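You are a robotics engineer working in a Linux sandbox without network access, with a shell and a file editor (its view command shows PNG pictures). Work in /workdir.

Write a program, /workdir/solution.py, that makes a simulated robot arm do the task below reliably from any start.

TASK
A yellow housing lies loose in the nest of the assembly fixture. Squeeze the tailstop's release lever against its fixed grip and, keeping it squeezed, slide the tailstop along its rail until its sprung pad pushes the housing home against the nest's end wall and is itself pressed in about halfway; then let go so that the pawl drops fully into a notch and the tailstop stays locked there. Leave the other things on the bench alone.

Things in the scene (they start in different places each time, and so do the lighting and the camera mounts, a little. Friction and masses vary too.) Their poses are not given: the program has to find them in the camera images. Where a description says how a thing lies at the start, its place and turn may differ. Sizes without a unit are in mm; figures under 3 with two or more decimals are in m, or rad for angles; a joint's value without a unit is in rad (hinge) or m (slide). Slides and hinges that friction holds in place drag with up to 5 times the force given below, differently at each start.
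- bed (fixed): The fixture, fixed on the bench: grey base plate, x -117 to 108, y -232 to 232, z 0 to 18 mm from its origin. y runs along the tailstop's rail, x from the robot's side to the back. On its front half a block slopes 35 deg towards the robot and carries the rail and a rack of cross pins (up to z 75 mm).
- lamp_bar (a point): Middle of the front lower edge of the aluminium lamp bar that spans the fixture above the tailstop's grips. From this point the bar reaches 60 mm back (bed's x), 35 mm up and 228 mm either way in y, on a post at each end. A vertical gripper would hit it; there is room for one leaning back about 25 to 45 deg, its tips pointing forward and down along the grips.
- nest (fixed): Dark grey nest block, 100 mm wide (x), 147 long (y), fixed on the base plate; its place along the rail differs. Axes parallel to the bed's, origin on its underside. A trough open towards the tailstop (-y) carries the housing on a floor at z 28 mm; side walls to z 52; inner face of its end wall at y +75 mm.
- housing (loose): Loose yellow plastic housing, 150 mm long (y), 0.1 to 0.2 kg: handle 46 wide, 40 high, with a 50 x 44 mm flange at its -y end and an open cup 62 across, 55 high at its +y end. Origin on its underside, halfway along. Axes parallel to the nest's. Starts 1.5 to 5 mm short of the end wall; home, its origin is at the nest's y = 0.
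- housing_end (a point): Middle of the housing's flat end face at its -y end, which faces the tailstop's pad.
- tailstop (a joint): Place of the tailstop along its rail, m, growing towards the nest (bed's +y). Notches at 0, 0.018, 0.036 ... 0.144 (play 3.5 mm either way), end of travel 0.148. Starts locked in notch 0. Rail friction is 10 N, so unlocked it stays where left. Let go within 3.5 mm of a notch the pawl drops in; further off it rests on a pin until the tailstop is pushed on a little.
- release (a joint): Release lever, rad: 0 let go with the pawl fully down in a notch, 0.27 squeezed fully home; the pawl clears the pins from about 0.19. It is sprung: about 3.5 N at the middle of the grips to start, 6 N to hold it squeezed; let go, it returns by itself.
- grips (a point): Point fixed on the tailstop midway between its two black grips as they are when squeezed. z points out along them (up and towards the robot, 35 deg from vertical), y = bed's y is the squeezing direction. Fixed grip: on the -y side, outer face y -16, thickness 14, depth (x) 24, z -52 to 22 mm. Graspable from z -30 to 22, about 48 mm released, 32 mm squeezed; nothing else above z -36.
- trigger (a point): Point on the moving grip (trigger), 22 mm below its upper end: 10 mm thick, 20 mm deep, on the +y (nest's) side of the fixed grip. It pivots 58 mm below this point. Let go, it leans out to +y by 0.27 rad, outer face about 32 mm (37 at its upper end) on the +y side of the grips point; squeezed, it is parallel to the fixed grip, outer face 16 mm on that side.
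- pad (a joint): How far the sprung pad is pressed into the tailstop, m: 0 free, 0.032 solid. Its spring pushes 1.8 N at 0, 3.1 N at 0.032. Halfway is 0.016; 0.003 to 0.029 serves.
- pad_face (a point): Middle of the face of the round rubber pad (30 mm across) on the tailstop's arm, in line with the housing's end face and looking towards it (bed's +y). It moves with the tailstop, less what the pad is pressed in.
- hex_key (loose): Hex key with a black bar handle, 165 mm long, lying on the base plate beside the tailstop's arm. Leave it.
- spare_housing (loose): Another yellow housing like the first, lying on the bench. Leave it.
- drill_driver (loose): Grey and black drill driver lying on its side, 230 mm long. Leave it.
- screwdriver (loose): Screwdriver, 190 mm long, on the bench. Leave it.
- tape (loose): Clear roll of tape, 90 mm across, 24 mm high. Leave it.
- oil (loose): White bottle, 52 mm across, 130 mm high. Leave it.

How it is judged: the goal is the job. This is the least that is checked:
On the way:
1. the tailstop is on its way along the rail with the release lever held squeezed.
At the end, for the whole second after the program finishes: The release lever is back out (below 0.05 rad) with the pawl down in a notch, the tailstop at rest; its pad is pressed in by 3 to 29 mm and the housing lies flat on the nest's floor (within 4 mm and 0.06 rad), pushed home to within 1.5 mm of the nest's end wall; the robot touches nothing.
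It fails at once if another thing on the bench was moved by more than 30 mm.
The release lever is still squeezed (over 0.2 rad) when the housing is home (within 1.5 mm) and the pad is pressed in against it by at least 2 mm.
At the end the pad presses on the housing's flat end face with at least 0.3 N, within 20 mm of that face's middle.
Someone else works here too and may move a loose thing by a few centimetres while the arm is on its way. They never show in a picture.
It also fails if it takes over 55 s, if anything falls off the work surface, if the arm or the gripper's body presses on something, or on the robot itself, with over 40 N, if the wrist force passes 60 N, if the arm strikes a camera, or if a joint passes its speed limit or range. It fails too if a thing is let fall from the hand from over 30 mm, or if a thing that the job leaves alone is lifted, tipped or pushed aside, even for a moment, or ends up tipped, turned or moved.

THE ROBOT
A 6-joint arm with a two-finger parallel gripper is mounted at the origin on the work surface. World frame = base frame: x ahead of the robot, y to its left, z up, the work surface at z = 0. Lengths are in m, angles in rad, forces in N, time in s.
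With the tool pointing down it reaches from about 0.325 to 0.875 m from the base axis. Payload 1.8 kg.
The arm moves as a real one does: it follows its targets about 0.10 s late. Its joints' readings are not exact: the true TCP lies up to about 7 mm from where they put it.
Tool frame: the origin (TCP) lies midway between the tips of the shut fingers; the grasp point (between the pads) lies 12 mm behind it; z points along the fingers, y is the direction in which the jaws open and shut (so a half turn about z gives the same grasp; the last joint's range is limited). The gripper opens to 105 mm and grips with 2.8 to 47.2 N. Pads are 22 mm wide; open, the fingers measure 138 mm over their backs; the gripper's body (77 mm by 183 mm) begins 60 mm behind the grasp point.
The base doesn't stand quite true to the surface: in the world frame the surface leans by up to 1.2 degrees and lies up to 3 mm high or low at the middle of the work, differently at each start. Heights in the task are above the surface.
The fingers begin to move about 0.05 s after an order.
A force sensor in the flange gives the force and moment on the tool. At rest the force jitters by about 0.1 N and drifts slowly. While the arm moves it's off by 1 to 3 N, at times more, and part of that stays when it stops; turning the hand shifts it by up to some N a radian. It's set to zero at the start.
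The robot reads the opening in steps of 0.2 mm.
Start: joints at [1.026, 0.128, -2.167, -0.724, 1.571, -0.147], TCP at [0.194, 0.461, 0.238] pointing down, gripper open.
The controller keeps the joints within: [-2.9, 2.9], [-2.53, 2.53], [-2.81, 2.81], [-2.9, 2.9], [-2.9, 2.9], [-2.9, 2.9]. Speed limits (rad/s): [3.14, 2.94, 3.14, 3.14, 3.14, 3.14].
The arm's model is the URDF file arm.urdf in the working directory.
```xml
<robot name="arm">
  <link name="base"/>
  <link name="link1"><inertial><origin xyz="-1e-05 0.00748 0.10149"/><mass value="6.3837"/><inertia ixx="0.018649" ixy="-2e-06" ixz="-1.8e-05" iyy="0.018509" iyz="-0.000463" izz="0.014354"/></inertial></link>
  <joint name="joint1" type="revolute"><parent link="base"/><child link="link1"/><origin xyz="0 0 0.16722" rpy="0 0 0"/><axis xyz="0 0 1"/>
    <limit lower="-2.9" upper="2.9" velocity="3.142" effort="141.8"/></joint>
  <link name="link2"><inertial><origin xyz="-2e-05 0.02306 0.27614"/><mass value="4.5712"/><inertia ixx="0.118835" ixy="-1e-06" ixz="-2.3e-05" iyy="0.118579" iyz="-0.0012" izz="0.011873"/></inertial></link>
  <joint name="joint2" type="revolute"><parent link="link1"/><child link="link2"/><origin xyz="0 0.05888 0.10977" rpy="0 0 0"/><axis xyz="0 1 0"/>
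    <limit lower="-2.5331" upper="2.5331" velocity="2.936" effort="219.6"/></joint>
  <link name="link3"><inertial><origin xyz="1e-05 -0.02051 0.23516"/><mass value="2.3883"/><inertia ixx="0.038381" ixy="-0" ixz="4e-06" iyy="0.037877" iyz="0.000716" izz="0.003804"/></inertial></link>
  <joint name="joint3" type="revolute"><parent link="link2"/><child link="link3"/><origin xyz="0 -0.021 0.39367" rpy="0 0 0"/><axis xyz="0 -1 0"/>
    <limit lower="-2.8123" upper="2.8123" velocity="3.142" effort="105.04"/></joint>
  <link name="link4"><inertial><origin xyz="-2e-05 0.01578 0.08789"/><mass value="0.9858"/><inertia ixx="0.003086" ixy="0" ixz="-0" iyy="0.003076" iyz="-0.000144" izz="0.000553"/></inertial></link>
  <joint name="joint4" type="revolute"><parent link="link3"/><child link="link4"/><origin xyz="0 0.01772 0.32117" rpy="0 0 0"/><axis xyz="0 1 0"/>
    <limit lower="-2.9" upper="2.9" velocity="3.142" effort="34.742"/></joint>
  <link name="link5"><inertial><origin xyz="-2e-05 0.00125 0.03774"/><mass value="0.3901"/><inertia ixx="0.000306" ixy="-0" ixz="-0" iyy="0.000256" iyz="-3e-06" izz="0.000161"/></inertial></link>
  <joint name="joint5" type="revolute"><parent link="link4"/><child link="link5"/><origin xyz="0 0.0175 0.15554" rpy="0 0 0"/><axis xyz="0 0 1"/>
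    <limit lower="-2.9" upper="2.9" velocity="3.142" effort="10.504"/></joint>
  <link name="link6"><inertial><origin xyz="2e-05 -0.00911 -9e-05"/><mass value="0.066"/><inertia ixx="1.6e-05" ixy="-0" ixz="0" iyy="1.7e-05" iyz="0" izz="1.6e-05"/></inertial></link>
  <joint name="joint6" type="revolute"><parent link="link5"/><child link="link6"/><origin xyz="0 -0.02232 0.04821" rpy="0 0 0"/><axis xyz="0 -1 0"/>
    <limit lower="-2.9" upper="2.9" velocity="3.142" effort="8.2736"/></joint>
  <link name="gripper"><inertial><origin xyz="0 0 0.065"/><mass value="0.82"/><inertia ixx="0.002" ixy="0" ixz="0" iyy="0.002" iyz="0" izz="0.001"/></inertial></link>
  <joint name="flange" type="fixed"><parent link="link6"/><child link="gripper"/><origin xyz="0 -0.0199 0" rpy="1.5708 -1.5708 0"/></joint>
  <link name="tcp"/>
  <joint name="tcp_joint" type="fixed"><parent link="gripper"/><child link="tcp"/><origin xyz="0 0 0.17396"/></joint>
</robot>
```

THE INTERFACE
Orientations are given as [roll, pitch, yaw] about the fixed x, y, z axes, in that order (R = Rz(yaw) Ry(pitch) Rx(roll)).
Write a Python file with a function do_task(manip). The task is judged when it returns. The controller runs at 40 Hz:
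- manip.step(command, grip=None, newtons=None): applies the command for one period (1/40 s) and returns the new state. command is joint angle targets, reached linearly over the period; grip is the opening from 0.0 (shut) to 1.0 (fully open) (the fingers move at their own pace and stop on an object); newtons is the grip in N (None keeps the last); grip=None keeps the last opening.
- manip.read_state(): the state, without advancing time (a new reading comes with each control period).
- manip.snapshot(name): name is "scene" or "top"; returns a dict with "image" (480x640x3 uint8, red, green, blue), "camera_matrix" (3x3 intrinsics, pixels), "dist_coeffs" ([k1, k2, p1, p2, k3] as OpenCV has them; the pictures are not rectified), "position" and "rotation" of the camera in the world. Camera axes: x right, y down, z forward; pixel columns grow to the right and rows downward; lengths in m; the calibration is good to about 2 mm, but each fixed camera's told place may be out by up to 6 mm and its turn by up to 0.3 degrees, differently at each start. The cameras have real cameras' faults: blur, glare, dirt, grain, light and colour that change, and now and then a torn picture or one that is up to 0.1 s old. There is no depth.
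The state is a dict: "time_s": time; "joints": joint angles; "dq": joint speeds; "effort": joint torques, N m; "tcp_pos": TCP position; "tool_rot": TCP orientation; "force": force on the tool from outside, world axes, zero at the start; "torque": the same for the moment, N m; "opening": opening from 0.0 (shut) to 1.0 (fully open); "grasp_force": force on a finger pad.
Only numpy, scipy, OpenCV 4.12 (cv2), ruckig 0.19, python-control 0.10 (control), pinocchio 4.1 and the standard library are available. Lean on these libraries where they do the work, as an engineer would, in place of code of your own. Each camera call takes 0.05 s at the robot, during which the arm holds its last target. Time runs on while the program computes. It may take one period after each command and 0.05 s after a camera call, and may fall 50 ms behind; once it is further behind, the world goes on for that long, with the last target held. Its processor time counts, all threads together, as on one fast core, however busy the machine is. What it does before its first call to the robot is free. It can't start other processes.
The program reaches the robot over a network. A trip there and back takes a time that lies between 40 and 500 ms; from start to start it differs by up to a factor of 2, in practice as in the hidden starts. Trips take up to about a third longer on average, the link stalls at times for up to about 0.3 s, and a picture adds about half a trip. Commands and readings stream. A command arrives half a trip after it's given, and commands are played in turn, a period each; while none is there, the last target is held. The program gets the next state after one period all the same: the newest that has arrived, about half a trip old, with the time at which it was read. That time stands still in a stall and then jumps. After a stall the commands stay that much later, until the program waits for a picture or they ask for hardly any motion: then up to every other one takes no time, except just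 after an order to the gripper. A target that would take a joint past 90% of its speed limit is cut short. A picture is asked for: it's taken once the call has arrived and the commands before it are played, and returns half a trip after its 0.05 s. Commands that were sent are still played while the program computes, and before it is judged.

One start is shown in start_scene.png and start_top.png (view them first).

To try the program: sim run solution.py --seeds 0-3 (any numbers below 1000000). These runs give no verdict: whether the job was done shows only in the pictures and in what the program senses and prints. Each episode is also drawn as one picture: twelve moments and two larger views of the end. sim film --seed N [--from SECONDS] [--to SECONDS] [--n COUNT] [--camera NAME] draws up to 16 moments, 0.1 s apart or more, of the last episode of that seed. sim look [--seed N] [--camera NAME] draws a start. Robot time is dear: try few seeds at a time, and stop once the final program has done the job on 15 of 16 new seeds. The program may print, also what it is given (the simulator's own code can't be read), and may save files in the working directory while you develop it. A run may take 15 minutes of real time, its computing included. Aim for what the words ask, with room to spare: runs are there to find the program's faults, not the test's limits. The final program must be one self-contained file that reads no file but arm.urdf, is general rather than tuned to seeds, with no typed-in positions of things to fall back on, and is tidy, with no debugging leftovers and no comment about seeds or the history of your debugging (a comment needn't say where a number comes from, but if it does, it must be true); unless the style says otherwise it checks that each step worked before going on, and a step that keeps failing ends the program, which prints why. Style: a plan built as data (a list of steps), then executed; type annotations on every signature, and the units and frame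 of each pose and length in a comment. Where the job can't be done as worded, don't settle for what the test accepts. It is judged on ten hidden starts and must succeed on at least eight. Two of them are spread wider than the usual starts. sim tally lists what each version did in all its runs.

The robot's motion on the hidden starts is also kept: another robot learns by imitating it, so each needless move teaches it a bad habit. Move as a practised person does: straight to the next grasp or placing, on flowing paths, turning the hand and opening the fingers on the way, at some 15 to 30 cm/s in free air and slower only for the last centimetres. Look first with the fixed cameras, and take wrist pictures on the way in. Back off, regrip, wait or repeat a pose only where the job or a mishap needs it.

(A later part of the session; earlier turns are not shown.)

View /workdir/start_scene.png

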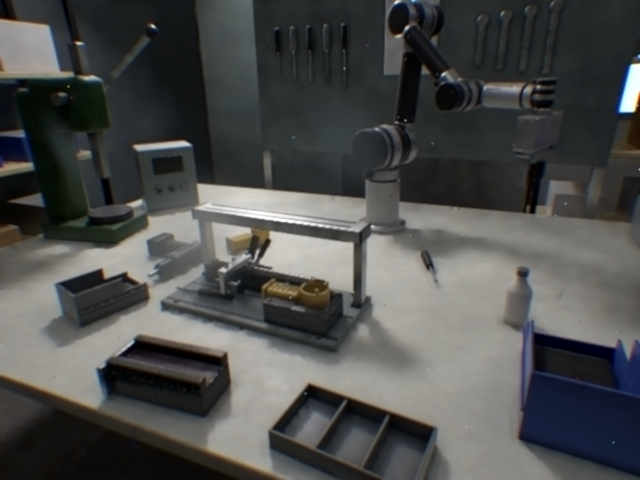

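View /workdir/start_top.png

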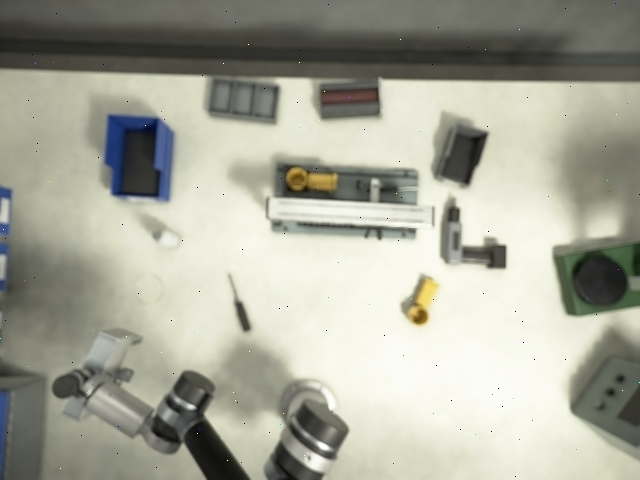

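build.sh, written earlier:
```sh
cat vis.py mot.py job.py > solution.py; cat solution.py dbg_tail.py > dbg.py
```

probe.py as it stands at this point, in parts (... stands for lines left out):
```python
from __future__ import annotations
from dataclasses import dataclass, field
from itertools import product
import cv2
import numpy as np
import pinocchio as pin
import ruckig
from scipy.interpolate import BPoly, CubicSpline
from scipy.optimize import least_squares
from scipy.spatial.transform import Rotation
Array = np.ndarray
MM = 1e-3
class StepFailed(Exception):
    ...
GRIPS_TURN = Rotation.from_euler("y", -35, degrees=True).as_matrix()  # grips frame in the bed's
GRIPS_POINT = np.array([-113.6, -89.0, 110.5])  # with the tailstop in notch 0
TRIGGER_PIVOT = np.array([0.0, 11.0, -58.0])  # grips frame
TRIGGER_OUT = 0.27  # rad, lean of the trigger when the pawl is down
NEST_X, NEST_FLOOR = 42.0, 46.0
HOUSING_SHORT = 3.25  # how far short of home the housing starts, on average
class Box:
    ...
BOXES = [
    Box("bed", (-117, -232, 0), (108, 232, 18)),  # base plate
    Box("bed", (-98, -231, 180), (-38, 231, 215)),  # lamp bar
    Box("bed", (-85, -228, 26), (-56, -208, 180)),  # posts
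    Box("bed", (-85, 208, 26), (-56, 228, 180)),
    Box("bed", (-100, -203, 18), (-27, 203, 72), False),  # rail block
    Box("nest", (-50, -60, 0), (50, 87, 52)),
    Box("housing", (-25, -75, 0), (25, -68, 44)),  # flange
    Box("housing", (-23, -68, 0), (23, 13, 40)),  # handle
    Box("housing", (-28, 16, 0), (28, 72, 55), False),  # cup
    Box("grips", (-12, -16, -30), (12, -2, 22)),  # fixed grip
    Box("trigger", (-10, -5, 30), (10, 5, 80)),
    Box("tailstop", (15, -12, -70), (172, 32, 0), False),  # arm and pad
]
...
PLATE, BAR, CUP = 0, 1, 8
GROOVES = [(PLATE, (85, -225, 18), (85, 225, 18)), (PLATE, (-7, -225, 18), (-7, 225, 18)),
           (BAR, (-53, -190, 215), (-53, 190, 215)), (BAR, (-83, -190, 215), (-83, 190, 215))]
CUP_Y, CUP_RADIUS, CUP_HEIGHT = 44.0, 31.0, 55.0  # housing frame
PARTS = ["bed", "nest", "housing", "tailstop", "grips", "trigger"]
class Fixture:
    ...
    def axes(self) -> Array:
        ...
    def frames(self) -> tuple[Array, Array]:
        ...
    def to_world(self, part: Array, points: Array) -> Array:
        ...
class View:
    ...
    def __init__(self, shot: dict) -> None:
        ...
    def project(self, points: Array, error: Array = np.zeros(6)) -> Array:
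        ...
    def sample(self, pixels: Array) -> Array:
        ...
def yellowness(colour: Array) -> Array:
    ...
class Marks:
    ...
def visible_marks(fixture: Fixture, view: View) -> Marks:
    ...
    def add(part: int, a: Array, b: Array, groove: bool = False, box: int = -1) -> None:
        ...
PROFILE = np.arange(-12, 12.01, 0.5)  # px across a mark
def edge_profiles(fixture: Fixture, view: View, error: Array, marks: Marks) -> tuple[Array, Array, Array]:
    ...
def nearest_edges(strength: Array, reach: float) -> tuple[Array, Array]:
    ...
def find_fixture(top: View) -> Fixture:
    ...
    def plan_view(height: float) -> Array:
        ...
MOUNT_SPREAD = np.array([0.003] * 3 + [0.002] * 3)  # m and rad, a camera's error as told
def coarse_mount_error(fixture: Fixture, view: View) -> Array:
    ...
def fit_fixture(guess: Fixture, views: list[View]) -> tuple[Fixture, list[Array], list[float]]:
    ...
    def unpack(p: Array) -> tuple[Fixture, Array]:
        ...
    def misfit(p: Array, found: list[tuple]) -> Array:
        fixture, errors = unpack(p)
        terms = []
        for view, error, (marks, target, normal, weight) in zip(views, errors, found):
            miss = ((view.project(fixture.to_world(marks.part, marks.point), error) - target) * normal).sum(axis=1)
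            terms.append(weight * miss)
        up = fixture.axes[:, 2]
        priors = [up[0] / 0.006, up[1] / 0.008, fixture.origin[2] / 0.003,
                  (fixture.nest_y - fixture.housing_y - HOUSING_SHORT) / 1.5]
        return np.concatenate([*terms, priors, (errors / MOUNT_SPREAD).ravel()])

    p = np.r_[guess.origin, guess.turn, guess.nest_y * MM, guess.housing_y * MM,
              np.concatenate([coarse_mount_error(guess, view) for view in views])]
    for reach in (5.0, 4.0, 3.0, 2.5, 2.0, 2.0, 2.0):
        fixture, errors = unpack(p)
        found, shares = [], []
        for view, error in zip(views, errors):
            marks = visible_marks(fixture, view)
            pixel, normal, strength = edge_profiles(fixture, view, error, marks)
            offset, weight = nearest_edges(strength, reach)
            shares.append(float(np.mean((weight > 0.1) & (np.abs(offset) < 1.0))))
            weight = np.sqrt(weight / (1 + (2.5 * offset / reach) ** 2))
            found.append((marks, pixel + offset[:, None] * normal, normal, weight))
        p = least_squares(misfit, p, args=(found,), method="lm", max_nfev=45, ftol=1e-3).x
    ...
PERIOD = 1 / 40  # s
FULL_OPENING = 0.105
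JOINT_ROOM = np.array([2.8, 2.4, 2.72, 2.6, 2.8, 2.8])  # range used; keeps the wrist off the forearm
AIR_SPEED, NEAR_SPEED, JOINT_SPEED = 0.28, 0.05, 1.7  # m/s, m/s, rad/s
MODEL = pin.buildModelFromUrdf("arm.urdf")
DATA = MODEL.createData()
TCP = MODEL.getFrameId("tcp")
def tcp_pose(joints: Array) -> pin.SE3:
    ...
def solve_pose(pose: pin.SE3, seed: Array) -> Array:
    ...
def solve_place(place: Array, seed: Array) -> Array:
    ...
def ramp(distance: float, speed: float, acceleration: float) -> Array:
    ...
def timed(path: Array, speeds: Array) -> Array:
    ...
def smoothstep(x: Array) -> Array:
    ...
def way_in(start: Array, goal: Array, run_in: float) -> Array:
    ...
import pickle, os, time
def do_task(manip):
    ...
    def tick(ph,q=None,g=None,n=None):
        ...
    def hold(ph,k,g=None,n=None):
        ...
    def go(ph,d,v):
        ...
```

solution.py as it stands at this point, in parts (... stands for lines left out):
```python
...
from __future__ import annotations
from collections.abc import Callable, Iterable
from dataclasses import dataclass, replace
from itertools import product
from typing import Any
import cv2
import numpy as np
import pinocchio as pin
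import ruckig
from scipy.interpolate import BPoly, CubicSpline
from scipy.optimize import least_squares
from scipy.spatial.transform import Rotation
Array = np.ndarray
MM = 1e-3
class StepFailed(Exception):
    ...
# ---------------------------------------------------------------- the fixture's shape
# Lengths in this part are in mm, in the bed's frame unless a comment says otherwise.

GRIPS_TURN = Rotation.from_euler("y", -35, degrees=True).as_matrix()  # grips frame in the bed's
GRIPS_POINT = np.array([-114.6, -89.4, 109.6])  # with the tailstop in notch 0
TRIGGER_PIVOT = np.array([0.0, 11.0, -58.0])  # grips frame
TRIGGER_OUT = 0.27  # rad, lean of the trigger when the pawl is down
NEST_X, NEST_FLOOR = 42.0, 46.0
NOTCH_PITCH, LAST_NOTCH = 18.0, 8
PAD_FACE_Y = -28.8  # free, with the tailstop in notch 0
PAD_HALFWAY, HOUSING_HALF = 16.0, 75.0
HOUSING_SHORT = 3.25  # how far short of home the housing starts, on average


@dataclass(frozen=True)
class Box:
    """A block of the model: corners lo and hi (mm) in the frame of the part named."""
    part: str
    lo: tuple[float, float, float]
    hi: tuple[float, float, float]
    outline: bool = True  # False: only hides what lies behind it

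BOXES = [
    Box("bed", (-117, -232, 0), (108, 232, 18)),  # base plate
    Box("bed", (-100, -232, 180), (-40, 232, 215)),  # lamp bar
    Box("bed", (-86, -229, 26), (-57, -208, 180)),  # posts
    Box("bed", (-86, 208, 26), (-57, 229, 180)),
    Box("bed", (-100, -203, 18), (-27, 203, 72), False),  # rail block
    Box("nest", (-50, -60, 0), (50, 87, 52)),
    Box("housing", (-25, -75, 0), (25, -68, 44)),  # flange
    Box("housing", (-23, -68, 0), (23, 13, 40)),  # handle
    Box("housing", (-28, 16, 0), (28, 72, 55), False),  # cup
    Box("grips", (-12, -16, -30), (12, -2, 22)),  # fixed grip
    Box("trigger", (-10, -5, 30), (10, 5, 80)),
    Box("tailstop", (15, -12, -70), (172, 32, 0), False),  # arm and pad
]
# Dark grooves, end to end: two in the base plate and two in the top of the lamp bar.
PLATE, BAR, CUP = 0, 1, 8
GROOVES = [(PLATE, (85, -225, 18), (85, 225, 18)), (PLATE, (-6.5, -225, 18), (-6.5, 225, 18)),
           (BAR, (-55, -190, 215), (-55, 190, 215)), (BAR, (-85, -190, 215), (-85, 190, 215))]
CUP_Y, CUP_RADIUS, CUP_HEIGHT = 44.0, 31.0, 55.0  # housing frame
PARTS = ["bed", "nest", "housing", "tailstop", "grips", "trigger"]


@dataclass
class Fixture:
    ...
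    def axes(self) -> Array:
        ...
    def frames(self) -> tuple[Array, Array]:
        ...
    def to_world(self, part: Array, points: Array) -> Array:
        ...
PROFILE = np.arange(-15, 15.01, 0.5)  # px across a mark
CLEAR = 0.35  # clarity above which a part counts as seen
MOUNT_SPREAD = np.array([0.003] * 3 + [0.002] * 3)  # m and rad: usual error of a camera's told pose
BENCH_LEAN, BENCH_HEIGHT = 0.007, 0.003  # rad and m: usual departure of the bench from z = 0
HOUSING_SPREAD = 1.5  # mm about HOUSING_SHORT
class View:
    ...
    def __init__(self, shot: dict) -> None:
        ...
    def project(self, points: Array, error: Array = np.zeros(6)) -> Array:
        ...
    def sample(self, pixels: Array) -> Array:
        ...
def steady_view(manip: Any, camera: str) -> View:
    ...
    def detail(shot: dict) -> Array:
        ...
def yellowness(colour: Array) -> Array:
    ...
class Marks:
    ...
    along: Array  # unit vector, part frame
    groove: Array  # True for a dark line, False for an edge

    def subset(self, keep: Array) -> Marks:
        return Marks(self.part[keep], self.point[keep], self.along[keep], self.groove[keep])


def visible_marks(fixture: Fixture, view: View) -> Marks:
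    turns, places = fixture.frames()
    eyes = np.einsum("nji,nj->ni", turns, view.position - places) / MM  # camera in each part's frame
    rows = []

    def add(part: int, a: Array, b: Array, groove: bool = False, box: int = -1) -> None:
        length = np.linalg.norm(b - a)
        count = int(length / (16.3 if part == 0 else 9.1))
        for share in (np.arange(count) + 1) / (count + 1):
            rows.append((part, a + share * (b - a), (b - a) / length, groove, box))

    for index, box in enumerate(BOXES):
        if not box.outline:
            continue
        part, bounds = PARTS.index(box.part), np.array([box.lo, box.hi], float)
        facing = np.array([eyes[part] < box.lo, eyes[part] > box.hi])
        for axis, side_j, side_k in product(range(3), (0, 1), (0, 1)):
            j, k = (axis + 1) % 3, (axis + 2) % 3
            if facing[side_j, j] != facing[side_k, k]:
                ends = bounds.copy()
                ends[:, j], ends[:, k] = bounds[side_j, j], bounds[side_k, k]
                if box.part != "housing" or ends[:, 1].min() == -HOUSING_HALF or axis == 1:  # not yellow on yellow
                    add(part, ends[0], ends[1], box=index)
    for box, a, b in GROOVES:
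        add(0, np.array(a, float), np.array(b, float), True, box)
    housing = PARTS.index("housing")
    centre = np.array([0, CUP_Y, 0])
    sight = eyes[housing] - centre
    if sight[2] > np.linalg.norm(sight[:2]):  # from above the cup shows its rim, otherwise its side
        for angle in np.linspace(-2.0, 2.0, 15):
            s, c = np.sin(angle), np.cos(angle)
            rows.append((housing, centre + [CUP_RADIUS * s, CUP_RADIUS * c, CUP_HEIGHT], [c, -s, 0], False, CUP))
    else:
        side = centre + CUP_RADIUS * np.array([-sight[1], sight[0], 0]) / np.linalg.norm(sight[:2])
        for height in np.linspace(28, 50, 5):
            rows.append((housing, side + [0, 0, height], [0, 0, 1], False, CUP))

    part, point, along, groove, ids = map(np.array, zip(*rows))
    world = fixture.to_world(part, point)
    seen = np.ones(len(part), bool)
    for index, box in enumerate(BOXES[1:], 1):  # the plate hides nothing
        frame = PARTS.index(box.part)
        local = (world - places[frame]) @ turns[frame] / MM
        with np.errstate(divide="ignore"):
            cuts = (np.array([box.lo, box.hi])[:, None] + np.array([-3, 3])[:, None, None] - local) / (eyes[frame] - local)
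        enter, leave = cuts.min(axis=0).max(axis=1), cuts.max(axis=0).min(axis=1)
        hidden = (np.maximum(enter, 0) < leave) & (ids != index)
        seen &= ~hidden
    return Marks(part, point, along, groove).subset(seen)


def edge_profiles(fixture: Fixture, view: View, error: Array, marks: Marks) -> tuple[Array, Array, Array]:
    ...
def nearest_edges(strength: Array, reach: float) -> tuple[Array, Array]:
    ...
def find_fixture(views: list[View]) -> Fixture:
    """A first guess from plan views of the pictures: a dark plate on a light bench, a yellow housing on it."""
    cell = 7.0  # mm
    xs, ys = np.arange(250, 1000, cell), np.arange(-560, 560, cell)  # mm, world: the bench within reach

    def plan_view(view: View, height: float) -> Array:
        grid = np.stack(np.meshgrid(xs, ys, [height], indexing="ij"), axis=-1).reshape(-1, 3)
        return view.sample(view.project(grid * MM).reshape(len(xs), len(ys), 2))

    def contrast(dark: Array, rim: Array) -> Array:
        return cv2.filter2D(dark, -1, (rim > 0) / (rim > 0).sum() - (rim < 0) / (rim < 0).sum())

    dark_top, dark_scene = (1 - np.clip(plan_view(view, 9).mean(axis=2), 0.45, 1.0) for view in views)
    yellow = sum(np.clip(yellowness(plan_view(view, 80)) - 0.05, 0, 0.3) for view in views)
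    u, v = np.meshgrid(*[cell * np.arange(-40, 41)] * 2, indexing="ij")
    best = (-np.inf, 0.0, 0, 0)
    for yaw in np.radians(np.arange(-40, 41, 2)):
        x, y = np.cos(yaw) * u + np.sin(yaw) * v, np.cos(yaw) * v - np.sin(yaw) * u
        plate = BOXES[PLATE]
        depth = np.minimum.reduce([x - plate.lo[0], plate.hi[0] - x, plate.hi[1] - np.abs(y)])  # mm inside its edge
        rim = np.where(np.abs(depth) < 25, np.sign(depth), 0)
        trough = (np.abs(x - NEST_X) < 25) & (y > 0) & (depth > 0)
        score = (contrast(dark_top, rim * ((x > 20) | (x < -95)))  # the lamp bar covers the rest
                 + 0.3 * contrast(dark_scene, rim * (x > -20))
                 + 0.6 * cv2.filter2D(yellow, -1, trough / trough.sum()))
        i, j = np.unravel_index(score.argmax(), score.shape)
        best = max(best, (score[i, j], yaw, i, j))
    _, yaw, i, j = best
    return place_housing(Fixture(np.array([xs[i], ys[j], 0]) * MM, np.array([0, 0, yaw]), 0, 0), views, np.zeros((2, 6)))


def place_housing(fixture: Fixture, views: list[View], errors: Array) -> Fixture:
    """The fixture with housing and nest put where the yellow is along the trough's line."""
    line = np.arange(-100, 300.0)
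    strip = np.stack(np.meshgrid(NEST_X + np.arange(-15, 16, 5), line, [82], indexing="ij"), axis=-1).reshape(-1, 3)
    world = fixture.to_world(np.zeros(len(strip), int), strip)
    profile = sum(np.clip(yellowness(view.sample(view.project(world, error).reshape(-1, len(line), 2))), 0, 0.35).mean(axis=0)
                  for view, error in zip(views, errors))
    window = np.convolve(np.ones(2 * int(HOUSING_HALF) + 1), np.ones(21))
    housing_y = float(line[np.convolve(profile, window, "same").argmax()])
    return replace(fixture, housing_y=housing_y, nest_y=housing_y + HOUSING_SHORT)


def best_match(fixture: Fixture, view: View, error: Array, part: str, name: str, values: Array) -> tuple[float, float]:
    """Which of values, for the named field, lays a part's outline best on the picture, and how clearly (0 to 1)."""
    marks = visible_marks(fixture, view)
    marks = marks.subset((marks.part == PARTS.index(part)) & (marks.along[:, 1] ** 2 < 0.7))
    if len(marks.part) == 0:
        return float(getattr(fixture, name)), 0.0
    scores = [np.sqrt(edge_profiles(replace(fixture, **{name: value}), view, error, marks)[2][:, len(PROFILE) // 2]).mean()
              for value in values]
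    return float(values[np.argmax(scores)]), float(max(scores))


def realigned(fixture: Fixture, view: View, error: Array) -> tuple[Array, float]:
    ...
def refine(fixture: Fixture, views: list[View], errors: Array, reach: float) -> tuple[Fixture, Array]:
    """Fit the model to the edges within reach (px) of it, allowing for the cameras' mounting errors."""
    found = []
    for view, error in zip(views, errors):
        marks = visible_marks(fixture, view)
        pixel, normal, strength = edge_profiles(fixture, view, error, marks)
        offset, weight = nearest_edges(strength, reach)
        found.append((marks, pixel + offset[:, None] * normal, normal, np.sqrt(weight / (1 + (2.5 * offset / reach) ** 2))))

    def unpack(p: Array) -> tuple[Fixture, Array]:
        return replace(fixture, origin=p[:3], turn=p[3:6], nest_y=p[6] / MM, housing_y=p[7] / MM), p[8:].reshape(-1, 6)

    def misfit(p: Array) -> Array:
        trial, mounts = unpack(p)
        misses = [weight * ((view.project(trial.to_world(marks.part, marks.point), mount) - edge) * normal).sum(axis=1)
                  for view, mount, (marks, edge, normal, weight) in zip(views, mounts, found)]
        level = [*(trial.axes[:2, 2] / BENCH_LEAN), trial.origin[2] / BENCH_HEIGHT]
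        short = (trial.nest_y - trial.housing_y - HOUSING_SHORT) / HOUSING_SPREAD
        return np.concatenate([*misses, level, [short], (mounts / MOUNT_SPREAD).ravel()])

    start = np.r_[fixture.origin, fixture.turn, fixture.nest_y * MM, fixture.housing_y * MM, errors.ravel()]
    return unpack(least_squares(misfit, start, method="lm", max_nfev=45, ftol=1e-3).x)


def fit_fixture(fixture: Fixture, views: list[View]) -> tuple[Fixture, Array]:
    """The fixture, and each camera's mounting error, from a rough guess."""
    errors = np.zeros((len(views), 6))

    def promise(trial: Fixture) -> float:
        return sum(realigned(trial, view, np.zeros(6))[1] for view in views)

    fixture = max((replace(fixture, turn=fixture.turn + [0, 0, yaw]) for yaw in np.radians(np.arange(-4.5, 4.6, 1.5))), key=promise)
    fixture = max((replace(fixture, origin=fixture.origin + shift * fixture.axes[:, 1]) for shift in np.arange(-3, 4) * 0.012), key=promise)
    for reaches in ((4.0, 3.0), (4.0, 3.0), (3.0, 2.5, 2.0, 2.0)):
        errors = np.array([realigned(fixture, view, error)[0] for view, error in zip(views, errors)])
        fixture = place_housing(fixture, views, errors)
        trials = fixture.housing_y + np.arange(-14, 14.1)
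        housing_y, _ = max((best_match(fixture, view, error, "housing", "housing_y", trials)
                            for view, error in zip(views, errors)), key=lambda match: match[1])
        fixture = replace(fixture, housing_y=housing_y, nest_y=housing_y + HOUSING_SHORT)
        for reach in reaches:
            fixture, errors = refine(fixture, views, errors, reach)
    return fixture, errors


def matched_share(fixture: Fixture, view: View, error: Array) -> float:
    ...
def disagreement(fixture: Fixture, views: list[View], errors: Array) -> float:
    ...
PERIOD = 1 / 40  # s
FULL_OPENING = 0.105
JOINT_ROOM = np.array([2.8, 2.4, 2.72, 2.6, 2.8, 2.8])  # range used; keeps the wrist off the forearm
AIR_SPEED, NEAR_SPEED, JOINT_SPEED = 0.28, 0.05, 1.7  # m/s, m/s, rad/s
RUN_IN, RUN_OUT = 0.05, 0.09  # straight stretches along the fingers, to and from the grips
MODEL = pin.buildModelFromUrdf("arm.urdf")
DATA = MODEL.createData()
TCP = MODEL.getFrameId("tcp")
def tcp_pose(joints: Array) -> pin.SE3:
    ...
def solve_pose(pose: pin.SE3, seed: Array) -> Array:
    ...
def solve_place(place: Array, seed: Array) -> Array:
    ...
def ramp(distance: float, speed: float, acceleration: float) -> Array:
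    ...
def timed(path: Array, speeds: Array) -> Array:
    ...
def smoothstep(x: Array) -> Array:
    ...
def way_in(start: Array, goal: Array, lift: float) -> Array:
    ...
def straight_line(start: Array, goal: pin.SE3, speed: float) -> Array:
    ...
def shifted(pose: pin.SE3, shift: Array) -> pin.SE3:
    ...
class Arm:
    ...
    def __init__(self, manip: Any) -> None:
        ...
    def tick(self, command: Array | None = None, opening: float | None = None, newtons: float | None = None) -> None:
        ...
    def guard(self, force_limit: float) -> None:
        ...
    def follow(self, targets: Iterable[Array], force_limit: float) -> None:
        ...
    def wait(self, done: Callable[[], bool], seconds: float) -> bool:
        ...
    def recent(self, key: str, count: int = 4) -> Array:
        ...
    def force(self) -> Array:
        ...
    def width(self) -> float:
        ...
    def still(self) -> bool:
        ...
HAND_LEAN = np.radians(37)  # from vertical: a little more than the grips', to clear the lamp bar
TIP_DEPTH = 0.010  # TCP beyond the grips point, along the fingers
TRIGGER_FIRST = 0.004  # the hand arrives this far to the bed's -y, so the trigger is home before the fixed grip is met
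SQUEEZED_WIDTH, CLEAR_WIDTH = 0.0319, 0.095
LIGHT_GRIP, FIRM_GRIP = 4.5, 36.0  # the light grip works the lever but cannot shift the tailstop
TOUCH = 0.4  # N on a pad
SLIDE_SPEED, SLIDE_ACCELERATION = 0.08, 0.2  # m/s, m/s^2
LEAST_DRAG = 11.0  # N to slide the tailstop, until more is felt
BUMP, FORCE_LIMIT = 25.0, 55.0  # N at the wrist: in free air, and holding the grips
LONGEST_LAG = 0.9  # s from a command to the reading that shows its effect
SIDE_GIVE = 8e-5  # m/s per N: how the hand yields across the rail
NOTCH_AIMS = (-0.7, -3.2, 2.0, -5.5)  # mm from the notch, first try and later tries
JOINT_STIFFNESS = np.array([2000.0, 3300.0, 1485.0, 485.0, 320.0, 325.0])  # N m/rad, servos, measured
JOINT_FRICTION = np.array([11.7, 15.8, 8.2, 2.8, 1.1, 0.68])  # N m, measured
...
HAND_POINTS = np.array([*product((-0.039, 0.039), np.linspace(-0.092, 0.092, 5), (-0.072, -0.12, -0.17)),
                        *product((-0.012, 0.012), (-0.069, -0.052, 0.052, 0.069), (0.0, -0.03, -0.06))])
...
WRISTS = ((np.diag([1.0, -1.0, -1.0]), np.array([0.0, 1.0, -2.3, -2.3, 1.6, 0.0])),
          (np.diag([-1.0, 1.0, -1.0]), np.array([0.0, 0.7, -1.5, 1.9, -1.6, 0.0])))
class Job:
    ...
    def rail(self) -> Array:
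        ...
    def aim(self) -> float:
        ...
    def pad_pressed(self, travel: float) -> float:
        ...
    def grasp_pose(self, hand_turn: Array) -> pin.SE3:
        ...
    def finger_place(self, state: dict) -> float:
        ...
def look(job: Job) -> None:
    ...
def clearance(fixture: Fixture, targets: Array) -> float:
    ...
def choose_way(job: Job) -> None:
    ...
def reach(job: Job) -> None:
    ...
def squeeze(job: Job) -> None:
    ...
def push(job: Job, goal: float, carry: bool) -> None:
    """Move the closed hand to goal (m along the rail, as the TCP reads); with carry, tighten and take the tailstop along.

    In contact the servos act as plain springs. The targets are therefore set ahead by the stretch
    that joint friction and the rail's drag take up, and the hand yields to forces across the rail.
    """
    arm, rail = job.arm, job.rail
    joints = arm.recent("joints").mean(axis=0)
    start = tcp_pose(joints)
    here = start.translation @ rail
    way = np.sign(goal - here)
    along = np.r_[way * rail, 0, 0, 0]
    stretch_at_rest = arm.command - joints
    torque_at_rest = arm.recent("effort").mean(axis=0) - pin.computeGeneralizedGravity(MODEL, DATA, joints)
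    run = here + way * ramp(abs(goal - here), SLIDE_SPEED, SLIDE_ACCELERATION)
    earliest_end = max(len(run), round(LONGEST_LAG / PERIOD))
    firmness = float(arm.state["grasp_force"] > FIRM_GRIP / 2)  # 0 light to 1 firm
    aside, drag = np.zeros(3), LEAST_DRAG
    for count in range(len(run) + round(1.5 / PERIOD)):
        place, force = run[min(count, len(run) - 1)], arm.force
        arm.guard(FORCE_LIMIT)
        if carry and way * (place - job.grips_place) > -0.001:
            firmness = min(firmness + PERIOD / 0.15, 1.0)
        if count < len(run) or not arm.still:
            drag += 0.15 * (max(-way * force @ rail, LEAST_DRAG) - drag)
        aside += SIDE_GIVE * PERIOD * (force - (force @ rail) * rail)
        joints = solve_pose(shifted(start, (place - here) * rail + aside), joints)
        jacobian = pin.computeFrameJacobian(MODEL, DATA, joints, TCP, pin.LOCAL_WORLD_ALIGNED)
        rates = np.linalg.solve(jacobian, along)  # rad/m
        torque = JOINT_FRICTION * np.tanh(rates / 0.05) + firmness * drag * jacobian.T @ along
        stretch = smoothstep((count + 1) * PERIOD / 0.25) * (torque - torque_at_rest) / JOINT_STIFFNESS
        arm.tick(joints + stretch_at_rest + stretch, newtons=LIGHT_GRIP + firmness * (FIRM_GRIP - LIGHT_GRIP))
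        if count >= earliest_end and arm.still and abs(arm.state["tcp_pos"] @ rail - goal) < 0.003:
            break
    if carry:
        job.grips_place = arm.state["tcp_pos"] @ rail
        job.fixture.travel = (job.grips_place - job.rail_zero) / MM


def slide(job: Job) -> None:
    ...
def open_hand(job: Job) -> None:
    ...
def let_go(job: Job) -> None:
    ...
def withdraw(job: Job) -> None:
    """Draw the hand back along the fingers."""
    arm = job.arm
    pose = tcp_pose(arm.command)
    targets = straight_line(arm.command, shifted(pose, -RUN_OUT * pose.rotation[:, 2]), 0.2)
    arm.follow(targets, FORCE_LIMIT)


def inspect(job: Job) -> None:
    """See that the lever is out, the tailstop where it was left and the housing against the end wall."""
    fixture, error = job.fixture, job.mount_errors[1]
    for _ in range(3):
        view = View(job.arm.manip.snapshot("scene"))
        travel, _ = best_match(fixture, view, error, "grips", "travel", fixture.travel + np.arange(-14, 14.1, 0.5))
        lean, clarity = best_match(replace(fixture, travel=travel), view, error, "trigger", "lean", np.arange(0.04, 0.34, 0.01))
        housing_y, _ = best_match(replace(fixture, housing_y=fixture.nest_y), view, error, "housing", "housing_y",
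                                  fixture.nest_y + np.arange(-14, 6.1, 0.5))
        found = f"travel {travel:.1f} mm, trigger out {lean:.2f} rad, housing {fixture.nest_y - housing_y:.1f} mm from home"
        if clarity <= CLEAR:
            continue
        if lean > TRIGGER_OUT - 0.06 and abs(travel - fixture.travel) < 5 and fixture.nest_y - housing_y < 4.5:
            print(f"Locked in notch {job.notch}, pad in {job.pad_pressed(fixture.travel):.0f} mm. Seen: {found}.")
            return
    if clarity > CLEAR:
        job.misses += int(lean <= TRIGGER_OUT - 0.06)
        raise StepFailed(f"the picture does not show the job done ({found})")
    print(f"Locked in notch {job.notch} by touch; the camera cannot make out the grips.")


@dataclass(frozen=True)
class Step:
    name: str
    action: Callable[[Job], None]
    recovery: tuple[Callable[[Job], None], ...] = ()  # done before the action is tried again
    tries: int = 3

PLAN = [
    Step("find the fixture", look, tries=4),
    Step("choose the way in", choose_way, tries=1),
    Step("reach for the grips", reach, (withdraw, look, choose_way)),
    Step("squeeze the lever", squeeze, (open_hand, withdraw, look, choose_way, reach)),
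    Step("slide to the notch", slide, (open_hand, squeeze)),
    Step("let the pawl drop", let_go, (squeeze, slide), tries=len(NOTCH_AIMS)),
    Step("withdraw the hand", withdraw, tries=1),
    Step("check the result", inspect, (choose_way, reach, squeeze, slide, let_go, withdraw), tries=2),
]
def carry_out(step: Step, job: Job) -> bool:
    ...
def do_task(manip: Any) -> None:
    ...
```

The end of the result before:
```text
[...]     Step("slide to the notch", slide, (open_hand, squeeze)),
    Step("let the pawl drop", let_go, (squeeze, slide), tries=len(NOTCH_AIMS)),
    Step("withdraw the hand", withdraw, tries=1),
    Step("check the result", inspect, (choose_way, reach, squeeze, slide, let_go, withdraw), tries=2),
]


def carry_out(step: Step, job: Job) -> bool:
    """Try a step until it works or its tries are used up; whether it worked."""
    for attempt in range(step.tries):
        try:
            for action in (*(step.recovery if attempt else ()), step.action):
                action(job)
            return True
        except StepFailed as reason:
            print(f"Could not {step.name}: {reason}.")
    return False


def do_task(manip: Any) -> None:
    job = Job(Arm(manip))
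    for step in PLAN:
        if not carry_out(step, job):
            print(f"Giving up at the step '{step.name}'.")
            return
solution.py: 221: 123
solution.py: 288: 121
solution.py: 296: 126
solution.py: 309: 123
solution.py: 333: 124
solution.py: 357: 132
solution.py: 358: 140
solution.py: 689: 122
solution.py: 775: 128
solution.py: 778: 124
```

```bash
cd /workdir; python3 - <<'E'
s=open('solution.py').read()
def R(a,b):
    global s
    assert s.count(a)==1,a
    s=s.replace(a,b)
R("""# Dark grooves, end to end: two in the base plate and two in the top of the lamp bar.
PLATE, BAR, CUP = 0, 1, 8
""","""PLATE, BAR, CUP = 0, 1, 8  # indices into BOXES
# Dark grooves, end to end: two in the base plate and two in the top of the lamp bar.
""")
R("NEST_X, NEST_FLOOR = 42.0, 46.0","NEST_X, NEST_FLOOR = 42.0, 46.0  # the trough's centre line and its floor's height")
R("""def visible_marks(fixture: Fixture, view: View) -> Marks:
""","""def visible_marks(fixture: Fixture, view: View) -> Marks:
    \"\"\"Marks along the model's silhouettes and grooves, less those that other blocks hide from the camera.\"\"\"
""")
R("groove: bool = False, box: int = -1) -> None:","groove: bool, box: int) -> None:")
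R("add(part, ends[0], ends[1], box=index)","add(part, ends[0], ends[1], False, index)")
R("(16.3 if part == 0 else 9.1))","(16.3 if part == 0 else 9.1))  # mm apart: closer on the small parts")
R("""        with np.errstate(divide="ignore"):
            cuts = (np.array([box.lo, box.hi])[:, None] + np.array([-3, 3])[:, None, None] - local) / (eyes[frame] - local)
""","""        grown = np.array([box.lo, box.hi]) + [[-3], [3]]
        with np.errstate(divide="ignore"):
            cuts = (grown[:, None] - local) / (eyes[frame] - local)
""")
R("""    return place_housing(Fixture(np.array([xs[i], ys[j], 0]) * MM, np.array([0, 0, yaw]), 0, 0), views, np.zeros((2, 6)))
""","""    bed = Fixture(np.array([xs[i], ys[j], 0]) * MM, np.array([0, 0, yaw]), 0, 0)
    return place_housing(bed, views, np.zeros((len(views), 6)))
""")
R("    line = np.arange(-100, 300.0)\n","    line = np.arange(-100, 300.0)  # mm, bed's y\n")
R("""    profile = sum(np.clip(yellowness(view.sample(view.project(world, error).reshape(-1, len(line), 2))), 0, 0.35).mean(axis=0)
                  for view, error in zip(views, errors))
""","""    colours = [view.sample(view.project(world, error).reshape(-1, len(line), 2)) for view, error in zip(views, errors)]
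    profile = np.clip(yellowness(np.vstack(colours)), 0, 0.35).mean(axis=0)
""")
R("""    scores = [np.sqrt(edge_profiles(replace(fixture, **{name: value}), view, error, marks)[2][:, len(PROFILE) // 2]).mean()
              for value in values]
""","""    strengths = [edge_profiles(replace(fixture, **{name: value}), view, error, marks)[2] for value in values]
    scores = [np.sqrt(strength[:, len(PROFILE) // 2]).mean() for strength in strengths]
""")
R("""        found.append((marks, pixel + offset[:, None] * normal, normal, np.sqrt(weight / (1 + (2.5 * offset / reach) ** 2))))
""","""        weight = np.sqrt(weight / (1 + (2.5 * offset / reach) ** 2))
        found.append((marks, pixel + offset[:, None] * normal, normal, weight))
""")
R("""    fixture = max((replace(fixture, turn=fixture.turn + [0, 0, yaw]) for yaw in np.radians(np.arange(-4.5, 4.6, 1.5))), key=promise)
    fixture = max((replace(fixture, origin=fixture.origin + shift * fixture.axes[:, 1]) for shift in np.arange(-3, 4) * 0.012), key=promise)
""","""    yaws, shifts = np.radians(1.5) * np.arange(-3, 4), 0.012 * np.arange(-3, 4)  # rad; m along the rail
    fixture = max([replace(fixture, turn=fixture.turn + [0, 0, yaw]) for yaw in yaws], key=promise)
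    fixture = max([replace(fixture, origin=fixture.origin + s * fixture.axes[:, 1]) for s in shifts], key=promise)
""")
R("(m along the rail, as the TCP reads); with carry, tighten and take the tailstop along.","(m along the rail, as the TCP reads); with carry, tighten and take the tailstop.")
a=s.index("def inspect("); b=s.index("@dataclass(frozen=True)\nclass Step")
s=s[:a]+'''def inspect(job: Job) -> None:
    """See that the lever is out, the tailstop where it was left and the housing against the end wall."""
    expected, error = replace(job.fixture, housing_y=job.fixture.nest_y), job.mount_errors[1]
    span, leans = np.arange(-14, 14.1, 0.5), np.arange(0.04, 0.34, 0.01)  # mm, rad
    for _ in range(3):
        view = View(job.arm.manip.snapshot("scene"))
        travel, _ = best_match(expected, view, error, "grips", "travel", expected.travel + span)
        lean, clarity = best_match(replace(expected, travel=travel), view, error, "trigger", "lean", leans)
        housing_y, _ = best_match(expected, view, error, "housing", "housing_y", expected.nest_y + span[span <= 6])
        lever_out, short = lean > TRIGGER_OUT - 0.06, expected.nest_y - housing_y
        found = f"travel {travel:.1f} mm, trigger out {lean:.2f} rad, housing {short:.1f} mm from home"
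        if clarity > CLEAR and lever_out and abs(travel - expected.travel) < 5 and short < 4.5:
            print(f"Locked in notch {job.notch}, pad in {job.pad_pressed(expected.travel):.0f} mm. Seen: {found}.")
            return
    if clarity > CLEAR:
        job.misses += int(not lever_out)
        raise StepFailed(f"the picture does not show the job done ({found})")
    print(f"Locked in notch {job.notch} by touch; the camera cannot make out the grips.")


'''+s[b:]
open('solution.py','w').write(s)
E
rm build.sh; awk 'length>120' solution.py; sim run solution.py --seeds 100-107
```

```text
seed 100: ran (11.62 s, 0.5 s of it while the program computed)
  peaks (forces smoothed over 0.04 s; joint_speed as a share of its limit): {'wrist_N': 15.23, 'joint_speed': 0.51}
  printed:
    Locked in notch 5, pad in 17 mm. Seen: travel 90.9 mm, trigger out 0.26 rad, housing 0.0 mm from home.
seed 101: ran (12.97 s, 0.43 s of it while the program computed)
  peaks (forces smoothed over 0.04 s; joint_speed as a share of its limit): {'wrist_N': 19.17, 'joint_speed': 0.49}
  printed:
    Locked in notch 6, pad in 16 mm. Seen: travel 106.2 mm, trigger out 0.27 rad, housing -0.5 mm from home.
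seed 102: ran (12.14 s, 0.53 s of it while the program computed)
  peaks (forces smoothed over 0.04 s; joint_speed as a share of its limit): {'wrist_N': 15.29, 'joint_speed': 0.49}
  printed:
    Locked in notch 4, pad in 12 mm. Seen: travel 69.3 mm, trigger out 0.27 rad, housing 1.0 mm from home.
seed 103: ran (13.2 s, 0.54 s of it while the program computed)
  peaks (forces smoothed over 0.04 s; joint_speed as a share of its limit): {'wrist_N': 15.03, 'joint_speed': 0.47}
  printed:
    Locked in notch 3, pad in 7 mm. Seen: travel 51.7 mm, trigger out 0.28 rad, housing -0.5 mm from home.
seed 104: ran (12.24 s, 0.64 s of it while the program computed)
  peaks (forces smoothed over 0.04 s; joint_speed as a share of its limit): {'wrist_N': 15.72, 'joint_speed': 0.51}
  printed:
    Locked in notch 6, pad in 25 mm. Seen: travel 106.9 mm, trigger out 0.26 rad, housing 2.0 mm from home.
seed 105: ran (11.33 s, 0.46 s of it while the program computed)
  peaks (forces smoothed over 0.04 s; joint_speed as a share of its limit): {'wrist_N': 17.47, 'joint_speed': 0.5}
  printed:
    Locked in notch 4, pad in 20 mm. Seen: travel 70.5 mm, trigger out 0.26 rad, housing -1.0 mm from home.
seed 106: ran (12.42 s, 0.44 s of it while the program computed)
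  peaks (forces smoothed over 0.04 s; joint_speed as a share of its limit): {'wrist_N': 15.11, 'joint_speed': 0.48}
  printed:
    Locked in notch 4, pad in 25 mm. Seen: travel 71.6 mm, trigger out 0.26 rad, housing -1.0 mm from home.
seed 107: ran (11.63 s, 0.55 s of it while the program computed)
  peaks (forces smoothed over 0.04 s; joint_speed as a share of its limit): {'wrist_N': 14.46, 'joint_speed': 0.5}
  printed:
    Locked in notch 3, pad in 9 mm. Seen: travel 52.4 mm, trigger out 0.27 rad, housing -0.5 mm from home.
seed 100 drawn, picture: /workdir/pics/film_29_100.png
seed 101 drawn, picture: /workdir/pics/film_29_101.png
seed 102 drawn, picture: /workdir/pics/film_29_102.png
seed 103 drawn, picture: /workdir/pics/film_29_103.png
seed 104 drawn, picture: /workdir/pics/film_29_104.png
seed 105 drawn, picture: /workdir/pics/film_29_105.png
seed 106 drawn, picture: /workdir/pics/film_29_106.png
seed 107 drawn, picture: /workdir/pics/film_29_107.png
8 run
```

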